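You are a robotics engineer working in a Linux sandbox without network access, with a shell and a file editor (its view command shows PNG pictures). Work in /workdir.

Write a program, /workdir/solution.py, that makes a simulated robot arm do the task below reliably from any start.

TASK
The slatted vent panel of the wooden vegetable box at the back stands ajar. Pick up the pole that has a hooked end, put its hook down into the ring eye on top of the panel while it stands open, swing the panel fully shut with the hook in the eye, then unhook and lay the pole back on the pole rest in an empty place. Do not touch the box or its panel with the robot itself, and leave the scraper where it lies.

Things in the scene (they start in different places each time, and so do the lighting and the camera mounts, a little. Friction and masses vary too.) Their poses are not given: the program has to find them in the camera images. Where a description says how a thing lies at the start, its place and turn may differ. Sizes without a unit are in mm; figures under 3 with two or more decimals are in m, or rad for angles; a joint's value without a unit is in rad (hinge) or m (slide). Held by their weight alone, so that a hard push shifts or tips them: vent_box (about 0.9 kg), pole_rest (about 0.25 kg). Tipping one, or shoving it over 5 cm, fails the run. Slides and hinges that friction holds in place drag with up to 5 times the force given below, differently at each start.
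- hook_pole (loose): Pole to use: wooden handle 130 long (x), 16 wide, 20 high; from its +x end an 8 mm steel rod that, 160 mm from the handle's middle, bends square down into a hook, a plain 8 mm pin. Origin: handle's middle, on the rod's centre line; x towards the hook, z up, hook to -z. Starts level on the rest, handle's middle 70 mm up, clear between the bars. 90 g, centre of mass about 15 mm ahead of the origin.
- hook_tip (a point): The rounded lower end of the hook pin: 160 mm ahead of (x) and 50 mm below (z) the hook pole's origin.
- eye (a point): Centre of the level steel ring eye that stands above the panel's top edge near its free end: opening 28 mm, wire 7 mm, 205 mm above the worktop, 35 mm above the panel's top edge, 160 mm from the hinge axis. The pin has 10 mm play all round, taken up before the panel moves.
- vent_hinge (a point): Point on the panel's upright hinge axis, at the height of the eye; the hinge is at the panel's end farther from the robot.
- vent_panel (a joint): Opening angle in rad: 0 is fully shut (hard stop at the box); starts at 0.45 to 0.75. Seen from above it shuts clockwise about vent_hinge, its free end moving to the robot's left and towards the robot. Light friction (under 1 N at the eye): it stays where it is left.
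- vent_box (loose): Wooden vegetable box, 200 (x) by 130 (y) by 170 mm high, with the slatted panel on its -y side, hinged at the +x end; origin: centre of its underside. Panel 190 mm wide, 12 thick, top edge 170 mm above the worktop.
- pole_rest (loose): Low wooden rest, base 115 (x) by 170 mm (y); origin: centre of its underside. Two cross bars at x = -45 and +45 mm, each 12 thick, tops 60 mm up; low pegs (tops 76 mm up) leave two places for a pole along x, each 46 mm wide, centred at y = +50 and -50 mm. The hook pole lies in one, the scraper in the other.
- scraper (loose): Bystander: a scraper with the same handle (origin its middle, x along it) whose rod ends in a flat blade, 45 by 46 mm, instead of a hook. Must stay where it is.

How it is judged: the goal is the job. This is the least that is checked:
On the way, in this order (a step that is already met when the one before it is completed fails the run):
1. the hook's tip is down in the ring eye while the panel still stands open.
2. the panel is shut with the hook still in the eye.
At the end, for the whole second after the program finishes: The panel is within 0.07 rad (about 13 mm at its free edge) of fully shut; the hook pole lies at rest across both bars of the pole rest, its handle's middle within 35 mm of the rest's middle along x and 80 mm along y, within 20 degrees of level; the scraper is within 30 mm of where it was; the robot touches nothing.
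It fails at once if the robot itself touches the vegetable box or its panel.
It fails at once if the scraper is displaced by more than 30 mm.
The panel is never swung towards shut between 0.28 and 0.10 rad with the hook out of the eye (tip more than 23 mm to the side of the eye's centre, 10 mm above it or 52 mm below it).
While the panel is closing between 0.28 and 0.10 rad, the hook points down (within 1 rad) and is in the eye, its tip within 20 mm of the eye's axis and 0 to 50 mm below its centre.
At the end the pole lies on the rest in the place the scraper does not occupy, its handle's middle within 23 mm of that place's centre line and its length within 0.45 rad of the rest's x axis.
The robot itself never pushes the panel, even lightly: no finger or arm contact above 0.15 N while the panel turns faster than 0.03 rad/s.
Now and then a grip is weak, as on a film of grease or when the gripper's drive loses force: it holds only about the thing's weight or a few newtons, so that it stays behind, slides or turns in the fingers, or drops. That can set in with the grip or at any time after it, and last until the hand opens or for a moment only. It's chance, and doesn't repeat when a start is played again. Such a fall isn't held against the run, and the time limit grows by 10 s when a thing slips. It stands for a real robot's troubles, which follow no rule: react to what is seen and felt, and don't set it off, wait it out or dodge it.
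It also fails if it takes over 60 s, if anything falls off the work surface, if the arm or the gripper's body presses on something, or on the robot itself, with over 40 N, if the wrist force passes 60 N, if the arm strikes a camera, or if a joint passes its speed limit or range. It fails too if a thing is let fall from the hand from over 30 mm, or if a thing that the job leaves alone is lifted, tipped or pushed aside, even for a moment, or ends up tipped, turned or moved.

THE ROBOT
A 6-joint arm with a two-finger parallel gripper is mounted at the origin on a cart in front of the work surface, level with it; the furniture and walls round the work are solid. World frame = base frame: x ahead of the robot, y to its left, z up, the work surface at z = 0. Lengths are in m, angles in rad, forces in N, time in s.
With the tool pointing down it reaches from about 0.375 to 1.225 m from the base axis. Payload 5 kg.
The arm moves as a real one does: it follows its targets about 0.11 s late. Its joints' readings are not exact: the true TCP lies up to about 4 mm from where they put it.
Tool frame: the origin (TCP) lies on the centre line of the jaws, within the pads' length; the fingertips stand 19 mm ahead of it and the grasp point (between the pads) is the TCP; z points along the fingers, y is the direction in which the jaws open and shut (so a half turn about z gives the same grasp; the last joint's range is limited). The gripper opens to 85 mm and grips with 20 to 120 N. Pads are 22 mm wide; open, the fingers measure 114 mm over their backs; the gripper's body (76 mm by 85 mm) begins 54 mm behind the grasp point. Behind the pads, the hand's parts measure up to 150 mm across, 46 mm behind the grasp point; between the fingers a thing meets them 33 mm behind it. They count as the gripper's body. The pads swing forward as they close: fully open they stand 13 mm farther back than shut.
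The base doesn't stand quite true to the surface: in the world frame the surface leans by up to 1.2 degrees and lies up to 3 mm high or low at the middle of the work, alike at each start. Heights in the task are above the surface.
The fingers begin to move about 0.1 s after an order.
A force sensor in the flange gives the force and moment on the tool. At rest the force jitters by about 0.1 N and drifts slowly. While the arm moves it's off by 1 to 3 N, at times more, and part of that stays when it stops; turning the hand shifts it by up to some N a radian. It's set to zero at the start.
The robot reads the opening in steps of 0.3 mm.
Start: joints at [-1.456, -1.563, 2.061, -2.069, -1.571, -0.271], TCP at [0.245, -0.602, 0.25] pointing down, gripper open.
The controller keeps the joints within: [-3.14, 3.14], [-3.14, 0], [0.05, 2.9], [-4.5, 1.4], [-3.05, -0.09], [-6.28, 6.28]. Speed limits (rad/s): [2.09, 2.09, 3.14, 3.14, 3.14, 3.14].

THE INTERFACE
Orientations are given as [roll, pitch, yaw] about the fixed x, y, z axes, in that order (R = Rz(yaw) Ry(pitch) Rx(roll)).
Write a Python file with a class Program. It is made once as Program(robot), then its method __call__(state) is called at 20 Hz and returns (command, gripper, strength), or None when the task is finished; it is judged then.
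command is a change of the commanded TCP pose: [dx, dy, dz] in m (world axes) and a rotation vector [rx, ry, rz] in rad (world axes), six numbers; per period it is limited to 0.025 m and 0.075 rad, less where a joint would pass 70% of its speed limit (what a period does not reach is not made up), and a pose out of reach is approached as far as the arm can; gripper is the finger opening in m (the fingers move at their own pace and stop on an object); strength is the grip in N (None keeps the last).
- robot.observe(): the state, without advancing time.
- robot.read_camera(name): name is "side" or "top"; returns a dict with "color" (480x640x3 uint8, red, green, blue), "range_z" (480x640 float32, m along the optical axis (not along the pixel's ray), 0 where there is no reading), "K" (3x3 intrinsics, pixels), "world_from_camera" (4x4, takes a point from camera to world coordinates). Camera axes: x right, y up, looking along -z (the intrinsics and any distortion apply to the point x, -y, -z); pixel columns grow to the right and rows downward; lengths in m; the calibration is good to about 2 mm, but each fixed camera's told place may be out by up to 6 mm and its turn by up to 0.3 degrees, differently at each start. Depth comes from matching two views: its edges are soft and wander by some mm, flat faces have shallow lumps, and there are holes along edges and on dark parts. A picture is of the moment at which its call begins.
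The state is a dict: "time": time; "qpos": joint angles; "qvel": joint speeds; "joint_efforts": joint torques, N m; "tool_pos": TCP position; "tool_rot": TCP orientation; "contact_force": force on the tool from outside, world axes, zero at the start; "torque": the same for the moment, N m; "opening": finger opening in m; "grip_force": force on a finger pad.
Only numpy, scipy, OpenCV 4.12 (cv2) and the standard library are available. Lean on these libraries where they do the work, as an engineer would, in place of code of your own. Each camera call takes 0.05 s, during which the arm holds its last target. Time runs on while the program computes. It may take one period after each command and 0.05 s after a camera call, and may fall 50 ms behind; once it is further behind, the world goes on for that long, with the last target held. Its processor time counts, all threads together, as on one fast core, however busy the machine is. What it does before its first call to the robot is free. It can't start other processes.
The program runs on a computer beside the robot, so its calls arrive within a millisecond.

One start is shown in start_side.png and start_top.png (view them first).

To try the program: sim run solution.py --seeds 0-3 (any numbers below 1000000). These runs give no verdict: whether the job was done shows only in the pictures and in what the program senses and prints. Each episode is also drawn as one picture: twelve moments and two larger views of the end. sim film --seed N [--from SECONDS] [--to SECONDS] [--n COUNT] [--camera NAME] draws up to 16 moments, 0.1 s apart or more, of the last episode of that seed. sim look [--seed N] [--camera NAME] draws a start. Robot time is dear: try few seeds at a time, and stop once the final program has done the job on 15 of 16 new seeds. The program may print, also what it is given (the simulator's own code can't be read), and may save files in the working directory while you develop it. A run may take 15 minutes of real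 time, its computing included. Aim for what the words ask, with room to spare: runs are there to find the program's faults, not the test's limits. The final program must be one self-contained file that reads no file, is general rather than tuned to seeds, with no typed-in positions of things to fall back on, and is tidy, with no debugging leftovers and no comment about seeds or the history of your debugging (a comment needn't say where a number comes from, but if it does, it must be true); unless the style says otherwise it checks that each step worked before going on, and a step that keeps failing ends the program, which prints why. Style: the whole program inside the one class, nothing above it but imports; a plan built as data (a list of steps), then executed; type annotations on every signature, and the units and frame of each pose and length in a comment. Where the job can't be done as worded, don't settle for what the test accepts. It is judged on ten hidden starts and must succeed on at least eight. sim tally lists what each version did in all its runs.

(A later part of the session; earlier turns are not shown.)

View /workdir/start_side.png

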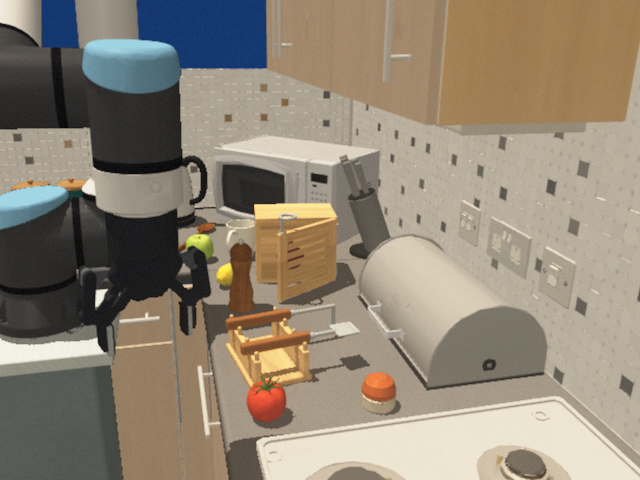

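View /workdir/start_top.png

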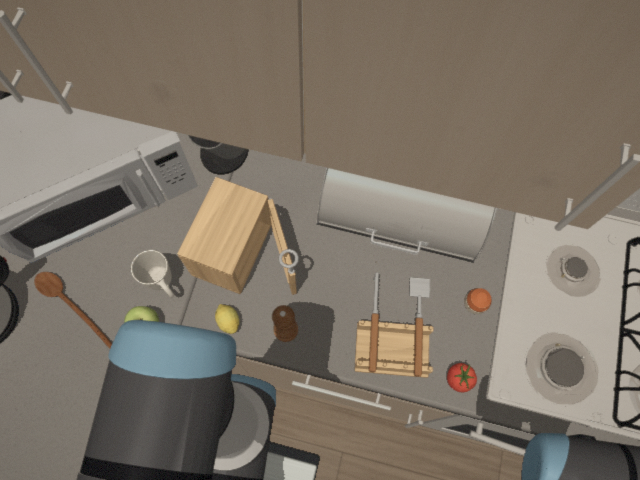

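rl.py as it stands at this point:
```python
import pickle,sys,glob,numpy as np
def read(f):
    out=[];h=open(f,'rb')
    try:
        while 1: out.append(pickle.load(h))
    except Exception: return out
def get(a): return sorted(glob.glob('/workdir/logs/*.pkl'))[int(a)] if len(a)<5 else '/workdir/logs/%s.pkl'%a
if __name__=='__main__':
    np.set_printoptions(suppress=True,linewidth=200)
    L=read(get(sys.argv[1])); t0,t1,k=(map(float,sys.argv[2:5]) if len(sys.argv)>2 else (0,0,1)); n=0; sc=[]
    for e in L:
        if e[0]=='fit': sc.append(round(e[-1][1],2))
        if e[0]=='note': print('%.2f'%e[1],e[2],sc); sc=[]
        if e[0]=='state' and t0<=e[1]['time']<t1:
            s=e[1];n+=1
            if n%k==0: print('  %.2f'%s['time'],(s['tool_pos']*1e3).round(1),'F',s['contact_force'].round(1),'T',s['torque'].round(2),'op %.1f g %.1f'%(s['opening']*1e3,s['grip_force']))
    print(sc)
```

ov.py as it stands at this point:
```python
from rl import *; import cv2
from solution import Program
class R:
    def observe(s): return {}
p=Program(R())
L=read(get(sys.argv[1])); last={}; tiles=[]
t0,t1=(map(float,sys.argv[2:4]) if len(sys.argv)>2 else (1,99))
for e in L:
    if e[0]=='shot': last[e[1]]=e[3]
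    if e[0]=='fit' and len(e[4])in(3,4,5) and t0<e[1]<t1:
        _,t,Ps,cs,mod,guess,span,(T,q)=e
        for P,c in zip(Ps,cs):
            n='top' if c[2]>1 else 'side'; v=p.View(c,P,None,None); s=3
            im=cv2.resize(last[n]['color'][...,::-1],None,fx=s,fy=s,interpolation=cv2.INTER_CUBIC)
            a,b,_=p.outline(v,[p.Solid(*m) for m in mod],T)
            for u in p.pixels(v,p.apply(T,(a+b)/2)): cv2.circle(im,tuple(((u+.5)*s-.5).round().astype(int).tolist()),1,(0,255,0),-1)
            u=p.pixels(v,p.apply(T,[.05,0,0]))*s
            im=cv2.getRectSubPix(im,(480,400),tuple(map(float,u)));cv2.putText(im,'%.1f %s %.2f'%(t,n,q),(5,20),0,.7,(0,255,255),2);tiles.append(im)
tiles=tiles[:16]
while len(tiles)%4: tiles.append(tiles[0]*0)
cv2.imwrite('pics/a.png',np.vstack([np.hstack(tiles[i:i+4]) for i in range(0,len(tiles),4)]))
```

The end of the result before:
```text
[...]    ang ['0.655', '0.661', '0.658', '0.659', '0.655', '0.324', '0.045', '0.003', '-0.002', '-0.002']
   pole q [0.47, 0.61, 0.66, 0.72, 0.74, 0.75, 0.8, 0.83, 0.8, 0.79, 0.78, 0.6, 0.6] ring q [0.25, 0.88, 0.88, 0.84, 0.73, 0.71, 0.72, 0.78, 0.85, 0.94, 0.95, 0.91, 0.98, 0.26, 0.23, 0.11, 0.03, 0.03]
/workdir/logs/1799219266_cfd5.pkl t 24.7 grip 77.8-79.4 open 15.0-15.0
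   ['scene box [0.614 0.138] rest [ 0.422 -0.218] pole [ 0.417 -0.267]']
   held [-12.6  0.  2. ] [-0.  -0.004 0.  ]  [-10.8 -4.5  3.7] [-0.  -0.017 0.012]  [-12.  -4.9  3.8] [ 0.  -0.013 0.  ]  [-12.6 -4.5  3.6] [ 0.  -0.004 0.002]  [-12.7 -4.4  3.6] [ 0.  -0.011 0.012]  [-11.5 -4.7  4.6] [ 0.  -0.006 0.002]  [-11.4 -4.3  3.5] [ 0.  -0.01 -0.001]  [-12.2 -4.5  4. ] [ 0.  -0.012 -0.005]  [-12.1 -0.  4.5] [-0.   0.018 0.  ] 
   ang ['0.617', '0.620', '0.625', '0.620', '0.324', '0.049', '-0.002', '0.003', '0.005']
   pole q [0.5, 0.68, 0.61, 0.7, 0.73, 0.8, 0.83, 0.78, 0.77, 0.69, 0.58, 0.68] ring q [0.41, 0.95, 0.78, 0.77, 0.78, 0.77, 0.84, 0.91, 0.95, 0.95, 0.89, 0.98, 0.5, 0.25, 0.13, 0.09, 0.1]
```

```bash
cd /workdir; python3 rl.py 1799219265_8bb4 4.0 6.2 1 | head -45 | cut -c1-130; python3 rl.py 1799219170_d4a0 3.6 5.2 1 | cut -c1-130;  python3 rl.py 1799219170_d4a0 19.5 23.5 2 | grep -v -e held -e eye| cut -c1-130; python3 ov.py 1799219265_8bb4 0 40; ls pics
```

View /workdir/pics/a.png

```text
0.05 eye [576.   31.5 205. ] angle 0.643 [0.74, 0.33, 0.89, 0.89]
0.05 scene box [0.64  0.189] rest [ 0.426 -0.128] pole [ 0.418 -0.177] [0.79, 0.63, 0.56, 0.71, 0.79, 0.05]
  4.02 [ 432.1 -180.7   62.3] F [-0.8  4.8 -0.1] T [-0.06  0.04 -0.04] op 50.0 g 0.0
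  4.07 [ 432.1 -180.7   61.6] F [-1.   4.7 -0.1] T [-0.06  0.04 -0.04] op 50.0 g 0.0
  4.12 [ 432.1 -180.7   61.2] F [-1.   4.7 -0. ] T [-0.06  0.03 -0.04] op 50.0 g 0.0
  4.17 [ 432.1 -180.7   61. ] F [-0.9  4.4  0.1] T [-0.06  0.03 -0.04] op 50.0 g 0.0
  4.22 [ 432.1 -180.7   61. ] F [-0.9  4.4  0.3] T [-0.06  0.03 -0.04] op 50.0 g 0.0
  4.27 [ 432.2 -180.7   61. ] F [-0.7  3.8  0.1] T [-0.06  0.02 -0.04] op 44.1 g 0.0
  4.32 [ 432.2 -180.7   61. ] F [-0.9  4.5 -0.2] T [-0.06  0.03 -0.04] op 36.7 g 0.0
  4.37 [ 432.2 -180.7   61. ] F [-0.9  4.8 -0.5] T [-0.06  0.02 -0.03] op 29.4 g 0.0
  4.42 [ 432.2 -180.7   61. ] F [-0.8  4.8  0.1] T [-0.05  0.03 -0.03] op 21.8 g 0.0
  4.47 [ 432.2 -180.8   61. ] F [-6.3  7.8 17. ] T [ 0.82  1.26 -0.02] op 15.0 g 77.8
  4.52 [ 432.3 -180.9   61.1] F [-1.6  4.7  3.3] T [ 0.04  0.13 -0.03] op 15.0 g 77.8
  4.57 [ 432.3 -180.9   61.1] F [-1.4  4.4  2.9] T [ 0.04  0.14 -0.03] op 15.0 g 77.8
  4.62 [ 432.3 -180.8   61.1] F [-1.1  4.7  3.1] T [ 0.05  0.14 -0.03] op 15.0 g 77.8
  4.67 [ 432.3 -180.9   61.1] F [-0.6  4.2  1. ] T [-0.08 -0.08 -0.05] op 15.0 g 77.6
  4.72 [ 432.1 -180.7   61.3] F [-0.7  4.1 -1.5] T [-0.05  0.03 -0.03] op 15.0 g 77.2
  4.77 [ 432.  -180.7   62.3] F [-0.9  3.2 -1.8] T [-0.05  0.04 -0.04] op 15.8 g 13.8
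  4.82 [ 431.9 -180.7   64.4] F [-0.6  4.  -1.3] T [-0.06  0.02 -0.03] op 16.0 g 5.3
  4.87 [ 431.9 -180.7   67.5] F [-0.6  4.5 -1.2] T [-0.02  0.02 -0.03] op 16.0 g 4.5
  4.92 [ 431.9 -180.8   71.3] F [-0.8  5.  -0.6] T [-0.01  0.02 -0.03] op 16.0 g 3.9
  4.97 [ 431.9 -180.9   75.6] F [-0.9  3.5 -0.7] T [-0.02  0.01 -0.03] op 16.0 g 3.4
  5.02 [ 431.9 -181.    80. ] F [-0.9  3.9 -1.3] T [-0.01  0.02 -0.03] op 16.0 g 2.9
  5.07 [ 431.9 -181.1   83.9] F [-0.8  4.4 -0.5] T [-0.01  0.01 -0.04] op 15.8 g 2.8
  5.12 [ 431.9 -181.2   87.1] F [-1.4  4.6  0.1] T [-0.02  0.01 -0.04] op 15.8 g 4.1
  5.17 [ 431.9 -181.3   89.2] F [-1.4  3.8  0.1] T [-0.07  0.02 -0.03] op 15.8 g 4.4
  5.22 [ 431.9 -181.3   90.3] F [-0.8  3.8 -0.6] T [-0.11  0.02 -0.03] op 15.8 g 4.4
  5.27 [ 431.8 -181.2   90.7] F [-1.1  3.9 -1. ] T [-0.11  0.02 -0.02] op 15.8 g 4.4
5.32 held [-8.3  0.  16.9] [ 0.   -0.02 -0.  ] tipoff [   7.9 -235.  -140. ] [0.43]
  5.32 [ 431.8 -181.2   90.9] F [-0.9  3.6 -0.8] T [-0.1   0.01 -0.04] op 15.8 g 4.4
  5.42 [ 431.8 -181.2   91. ] F [-0.7  3.9 -0.9] T [-0.1   0.   -0.03] op 15.8 g 4.4
  5.47 [ 431.7 -181.1   91.5] F [-1.1  3.5 -2. ] T [-0.11  0.03 -0.03] op 15.8 g 4.4
  5.52 [ 431.6 -181.1   93.3] F [-1.7  4.  -1.2] T [-0.1   0.04 -0.03] op 15.5 g 4.3
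  5.57 [ 431.5 -181.1   96.8] F [-0.9  3.7 -1.4] T [-0.06  0.03 -0.04] op 9.0 g 0.0
  5.62 [ 431.4 -181.2  102.5] F [-0.5  3.7 -2. ] T [-0.06  0.03 -0.02] op 1.4 g 0.0
  5.67 [ 431.4 -181.4  109.7] F [-1.5  3.4  1. ] T [-0.05  0.03 -0.04] op 0.0 g 0.0
  5.72 [ 431.7 -181.8  115.3] F [-0.2  2.3  0.9] T [-0.09  0.01 -0.04] op 0.0 g 0.0
  5.77 [ 431.7 -181.9  118. ] F [-0.6  4.   1. ] T [-0.08  0.02 -0.04] op 6.0 g 0.0
  5.82 [ 431.6 -181.8  119. ] F [-0.9  3.7 -0.3] T [-0.06  0.03 -0.03] op 13.3 g 0.0
  5.87 [ 431.5 -181.7  119.4] F [-1.1  3.9 -0.6] T [-0.06  0.03 -0.03] op 20.7 g 0.0
  5.92 [ 431.4 -181.7  119.5] F [-1.5  3.7 -0.8] T [-0.07  0.03 -0.03] op 28.3 g 0.0
  5.97 [ 431.4 -181.7  119.5] F [-1.4  4.  -0.9] T [-0.06  0.02 -0.03] op 35.9 g 0.0
  6.02 [ 431.4 -181.6  119.5] F [-1.1  4.3 -0.4] T [-0.06  0.02 -0.03] op 43.2 g 0.0
  6.07 [ 431.4 -181.6  119.5] F [-1.1  3.9 -1. ] T [-0.07  0.02 -0.03] op 49.5 g 0.0
  6.12 [ 431.4 -181.6  119.5] F [-1.4  3.7 -0.9] T [-0.07  0.03 -0.03] op 50.0 g 0.0
0.05 eye [508.5  13.6 205. ] angle 0.735 [0.68, 0.23, 0.59, 0.86]
0.05 scene box [0.544 0.19 ] rest [ 0.428 -0.231] pole [ 0.43 -0.18] [0.81, 0.51, 0.7, 0.51, 0.05, 0.83]
  3.62 [ 438.9 -179.7   83. ] F [-8.1 -2.3  1.1] T [-0.1   0.26 -0.19] op 50.0 g 0.0
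  3.67 [ 438.9 -179.7   81.2] F [-7.8 -1.7 -0.7] T [-0.09  0.27 -0.19] op 50.0 g 0.0
  3.73 [ 439.  -179.7   79.1] F [-7.3 -2.2  0.8] T [-0.08  0.28 -0.2 ] op 50.0 g 0.0
  3.77 [ 439.  -179.6   76.9] F [-7.8 -2.3  0.8] T [-0.1   0.27 -0.19] op 50.0 g 0.0
  3.83 [ 439.  -179.6   74.5] F [-7.5 -2.1  0.6] T [-0.09  0.27 -0.19] op 50.0 g 0.0
  3.88 [ 439.  -179.6   72.1] F [-7.6 -1.9  0.3] T [-0.09  0.27 -0.2 ] op 50.0 g 0.0
  3.92 [ 439.1 -179.5   69.8] F [-7.1 -1.6 -0.5] T [-0.08  0.26 -0.2 ] op 50.0 g 0.0
  3.98 [ 439.1 -179.5   67.7] F [-7.2 -1.   0.2] T [-0.08  0.27 -0.2 ] op 50.0 g 0.0
  4.03 [ 439.1 -179.4   65.8] F [-7.5 -2.1  0.3] T [-0.08  0.27 -0.19] op 50.0 g 0.0
  4.08 [ 439.1 -179.4   64.4] F [-7.7 -2.   0.7] T [-0.09  0.27 -0.19] op 50.0 g 0.0
  4.12 [ 439.1 -179.4   63.2] F [-7.6 -2.1 -0.6] T [-0.09  0.27 -0.19] op 50.0 g 0.0
  4.17 [ 439.1 -179.4   62.4] F [-7.4 -1.4  0.2] T [-0.11  0.27 -0.19] op 50.0 g 0.0
  4.22 [ 439.1 -179.4   62. ] F [-6.7 -2.1  0.7] T [-0.09  0.26 -0.18] op 50.0 g 0.0
  4.28 [ 439.1 -179.4   61.9] F [-7.1 -1.9  0.5] T [-0.1   0.27 -0.18] op 50.0 g 0.0
  4.33 [ 439.1 -179.4   61.8] F [-7.4 -2.   0.5] T [-0.09  0.26 -0.19] op 50.0 g 0.0
  4.38 [ 439.1 -179.4   61.8] F [-7.4 -1.8  0.5] T [-0.11  0.26 -0.18] op 44.1 g 0.0
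  4.42 [ 439.2 -179.4   61.8] F [-7.3 -1.9  0.3] T [-0.11  0.25 -0.19] op 36.7 g 0.0
  4.47 [ 439.2 -179.4   61.8] F [-7.  -1.9  0.4] T [-0.09  0.27 -0.19] op 29.4 g 0.0
  4.53 [ 439.2 -179.4   61.8] F [-7.3 -1.9  1.2] T [-0.02  0.28 -0.18] op 21.8 g 0.2
  4.58 [ 439.2 -179.4   61.9] F [-13.    0.6  19. ] T [ 0.77  1.64 -0.24] op 15.0 g 77.0
  4.62 [ 439.3 -179.6   62. ] F [-7.7 -1.9  4.7] T [-0.    0.42 -0.2 ] op 15.0 g 77.8
  4.67 [ 439.3 -179.6   62. ] F [-8.  -1.8  4.6] T [ 0.01  0.43 -0.19] op 15.0 g 77.8
  4.72 [ 439.3 -179.6   62. ] F [-8.1 -1.7  4.3] T [ 0.01  0.42 -0.2 ] op 15.0 g 77.8
  4.78 [ 439.3 -179.6   62. ] F [-7.1 -2.1  2.6] T [-0.15  0.19 -0.2 ] op 15.0 g 77.8
  4.83 [ 439.2 -179.4   62.2] F [-7.4 -1.6 -1. ] T [-0.09  0.28 -0.19] op 15.0 g 77.8
  4.88 [ 439.  -179.4   63.2] F [-7.1 -1.7 -1.5] T [-0.08  0.28 -0.2 ] op 15.0 g 77.9
  4.92 [ 438.9 -179.4   65.2] F [-6.9 -1.8 -1.8] T [-0.07  0.26 -0.18] op 15.0 g 77.9
  4.97 [ 438.9 -179.4   68.3] F [-7.4 -2.3 -1.7] T [-0.07  0.27 -0.19] op 15.0 g 77.9
  5.03 [ 438.9 -179.4   72.2] F [-7.5 -1.1 -0.8] T [-0.07  0.26 -0.19] op 15.0 g 77.9
  5.08 [ 438.9 -179.5   76.5] F [-6.8 -2.2 -1.4] T [-0.06  0.27 -0.19] op 15.0 g 77.9
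  5.12 [ 438.9 -179.6   80.8] F [-6.  -2.7 -2.3] T [-0.07  0.26 -0.19] op 15.0 g 77.9
  5.17 [ 438.9 -179.7   84.8] F [-7.  -2.3 -0.8] T [-0.07  0.25 -0.18] op 15.0 g 77.9
5.42 held [-9.2 -0.   5.7] [-0.     0.009 -0.   ] tipoff [  81.  -174.7 -155.8] [0.63]
8.43 held [-7.8 -0.3  3.1] [-0.    -0.017 -0.003] tipoff [ 1.4 -2.2 31.4] [0.74]
8.43 eye [508.8  13.7 205. ] angle 0.736 [0.77]
9.08 held [-6.7 -0.6  3.5] [-0.    -0.011 -0.001] tipoff [ 0.6 -0.5 13.5] [0.75]
9.08 eye [509.   13.9 205. ] angle 0.735 [0.8]
10.56 held [-7.8 -0.6  3.3] [-0.    -0.009  0.001] tipoff [ -0.9   1.1 -20.7] [0.77]
10.56 eye [508.4  12.5 205. ] angle 0.740 [0.72]
12.82 held [-7.1  0.   3.2] [-0.    -0.017 -0.006] tipoff [-30.5  67.3 -18.8] [0.81]
12.82 eye [479.   70.8 205. ] angle 0.329 [0.87]
14.36 held [-6.6 -0.8  3.8] [-0.    -0.012 -0.002] tipoff [ -4.4  53.1 -20.3] [0.77]
14.36 eye [474.4 116.1 205. ] angle 0.043 [0.94]
15.22 held [-6.3  0.3  3.4] [-0.    -0.012 -0.006] tipoff [  1.5  14.9 -20.6] [0.78]
15.22 eye [474.2 123.4 205. ] angle -0.001 [0.93]
16.85 held [-7.2 -0.3  4. ] [-0.    -0.005  0.002] tipoff [-0.5  1.4 33.9] [0.74]
16.85 eye [473.9 122.2 205. ] angle 0.006 [0.95]
20.46 held [-10.4   0.    4.1] [-0.    -0.003 -0.   ] tipoff [ 103.8 -284.7 -150.1] [0.66]
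26.06 eye [474.2 122.3 205. ] angle 0.012 [0.69, 0.6, 0.97, 0.6, 0.31, 0.15, 0.08, 0.03]
[]
0.05 scene box [0.544 0.19 ] rest [ 0.428 -0.231] pole [ 0.43 -0.18] [0.81, 0.51, 0.7, 0.51, 0.05, 0.83]
  19.56 [ 425.7 -183.7  267.9] F [-6.7 -2.3  2.1] T [-0.09  0.26 -0.19] op 15.0 g 77.9
  19.66 [ 426.1 -183.6  247.6] F [-7.1 -0.3  2.1] T [-0.09  0.27 -0.19] op 15.0 g 77.9
  19.76 [ 426.5 -183.3  221.8] F [-7.  -3.3  0. ] T [-0.09  0.27 -0.19] op 15.0 g 77.9
  19.86 [ 426.9 -182.9  193.1] F [-5.4 -1.7 -2. ] T [-0.1   0.27 -0.19] op 15.0 g 77.9
  19.96 [ 427.3 -182.5  164.4] F [-6.7 -1.1 -0.4] T [-0.09  0.27 -0.2 ] op 15.0 g 77.9
  20.06 [ 427.5 -182.   138.3] F [-7.1 -0.1 -0.3] T [-0.07  0.27 -0.19] op 15.0 g 77.9
  20.16 [ 427.6 -181.6  117.5] F [-6.4 -1.6 -0.4] T [-0.09  0.27 -0.19] op 15.0 g 77.9
  20.26 [ 427.7 -181.3  104.1] F [-8.  -1.5 -1.8] T [-0.09  0.27 -0.2 ] op 15.0 g 77.9
  20.36 [ 427.7 -181.1   98.7] F [-7.8 -2.  -1.5] T [-0.08  0.27 -0.2 ] op 15.0 g 77.9
  20.46 [ 427.8 -181.2   97.7] F [-7.2 -1.5 -0.4] T [-0.09  0.27 -0.19] op 15.0 g 77.9
  20.61 [ 427.9 -181.3   97.5] F [-8.2 -1.9  0.2] T [-0.1   0.28 -0.19] op 15.0 g 77.9
  20.71 [ 428.1 -181.3   96.7] F [-7.7 -1.8  0.1] T [-0.08  0.27 -0.2 ] op 15.0 g 77.9
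  20.81 [ 428.3 -181.3   94.6] F [-7.7 -1.8  0.2] T [-0.08  0.27 -0.19] op 15.0 g 77.9
  20.91 [ 428.7 -181.2   91.4] F [-8.1 -1.9  0. ] T [-0.09  0.27 -0.2 ] op 15.0 g 77.9
  21.01 [ 429.2 -181.2   87.3] F [-8.1 -2.7  0.1] T [-0.1   0.28 -0.19] op 15.0 g 77.9
  21.11 [ 429.7 -181.1   82.7] F [-7.2 -2.7  0.2] T [-0.11  0.26 -0.18] op 15.0 g 77.9
  21.21 [ 430.2 -181.    78.1] F [-7.6 -1.7 -1.1] T [-0.09  0.27 -0.2 ] op 15.0 g 77.9
  21.31 [ 430.7 -180.9   74. ] F [-6.8 -1.7 -0.4] T [-0.1   0.26 -0.18] op 15.0 g 77.9
  21.41 [ 431.1 -180.8   70.7] F [-7.3 -2.2 -0.3] T [-0.11  0.27 -0.19] op 15.0 g 77.9
  21.51 [ 431.3 -180.8   68.5] F [-7.1 -1.6 -0.4] T [-0.09  0.28 -0.2 ] op 15.0 g 77.9
  21.61 [ 431.4 -180.8   67.6] F [-7.3 -2.2 -0.2] T [-0.09  0.27 -0.19] op 15.0 g 77.9
  21.71 [ 431.5 -180.8   67.5] F [-7.3 -1.6 -0.1] T [-0.09  0.27 -0.19] op 15.0 g 77.9
  21.81 [ 431.5 -180.8   67.4] F [-7.5 -1.9 -0.1] T [-0.09  0.27 -0.2 ] op 15.0 g 77.9
  21.91 [ 431.5 -180.8   67.1] F [-7.4 -1.6  0. ] T [-0.09  0.27 -0.19] op 15.0 g 77.9
  22.01 [ 431.5 -180.8   66.6] F [-7.3 -1.7 -0.2] T [-0.1   0.26 -0.19] op 15.0 g 77.9
  22.11 [ 431.5 -180.8   66. ] F [-7.8 -1.4 -0.6] T [-0.08  0.27 -0.2 ] op 15.0 g 77.9
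  22.21 [ 431.5 -180.8   65.3] F [-7.3 -1.2 -0. ] T [-0.09  0.27 -0.2 ] op 15.0 g 77.9
  22.31 [ 431.5 -180.8   64.4] F [-8.  -1.3 -0. ] T [-0.09  0.28 -0.2 ] op 15.0 g 77.9
  22.41 [ 431.6 -180.8   63.5] F [-7.3 -1.8 -0.4] T [-0.09  0.27 -0.2 ] op 15.0 g 77.9
  22.51 [ 431.6 -180.7   62.5] F [-7.7 -2.  -0.3] T [-0.09  0.27 -0.2 ] op 15.0 g 77.9
  22.61 [ 431.8 -180.9   61.8] F [-12.    1.   18.7] T [ 0.81  1.31 -0.18] op 15.0 g 80.8
  22.71 [ 432.1 -181.3   61.8] F [-7.9 -1.4  7.8] T [-0.04  0.28 -0.19] op 15.0 g 79.3
  22.81 [ 432.  -181.1   61.9] F [-7. -2.  2.] T [-0.16  0.06 -0.21] op 15.0 g 78.4
  22.91 [ 431.9 -181.1   61.9] F [-7.  -2.1  1.8] T [-0.17  0.02 -0.23] op 15.0 g 78.3
  23.01 [ 431.8 -181.    61.8] F [-7.7 -1.2  0. ] T [-0.06  0.27 -0.2 ] op 20.9 g 0.0
  23.11 [ 431.8 -180.9   61.8] F [-7.5 -1.7  0.6] T [-0.08  0.27 -0.19] op 35.6 g 0.0
  23.21 [ 431.8 -180.9   61.8] F [-7.5 -1.6  0.7] T [-0.08  0.26 -0.2 ] op 49.5 g 0.0
  23.31 [ 431.8 -180.9   61.8] F [-7.8 -1.7  0. ] T [-0.08  0.26 -0.2 ] op 50.0 g 0.0
  23.41 [ 431.7 -180.9   61.8] F [-7.4 -1.7  0.2] T [-0.08  0.26 -0.2 ] op 50.0 g 0.0
[]
a.png
b.png
film_13_0.png
film_13_1.png
film_13_2.png
film_13_3.png
film_21_10.png
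film_21_11.png
film_21_4.png
film_21_5.png
film_21_6.png
film_21_7.png
film_21_8.png
film_21_9.png
film_9_0.png
look_1.png
look_2.png
look_3.png
part_0_0.png
part_1_0.png
Traceback (most recent call last):
  File "/workdir/ov.py", line 15, in <module>
    a,b,_=p.outline(v,[p.Solid(*m) for m in mod],T)
          ~~~~~~~~~^^^^^^^^^^^^^^^^^^^^^^^^^^^^^^^^
  File "/workdir/solution.py", line 499, in outline
    hidden = np.linalg.norm(placed - view.camera, axis=1) - np.linalg.norm(seen - view.camera, axis=1) > 0.080
                                                                           ~~~~~^~~~~~~~~~~~~
ValueError: operands could not be broadcast together with shapes (121,) (3,)
```

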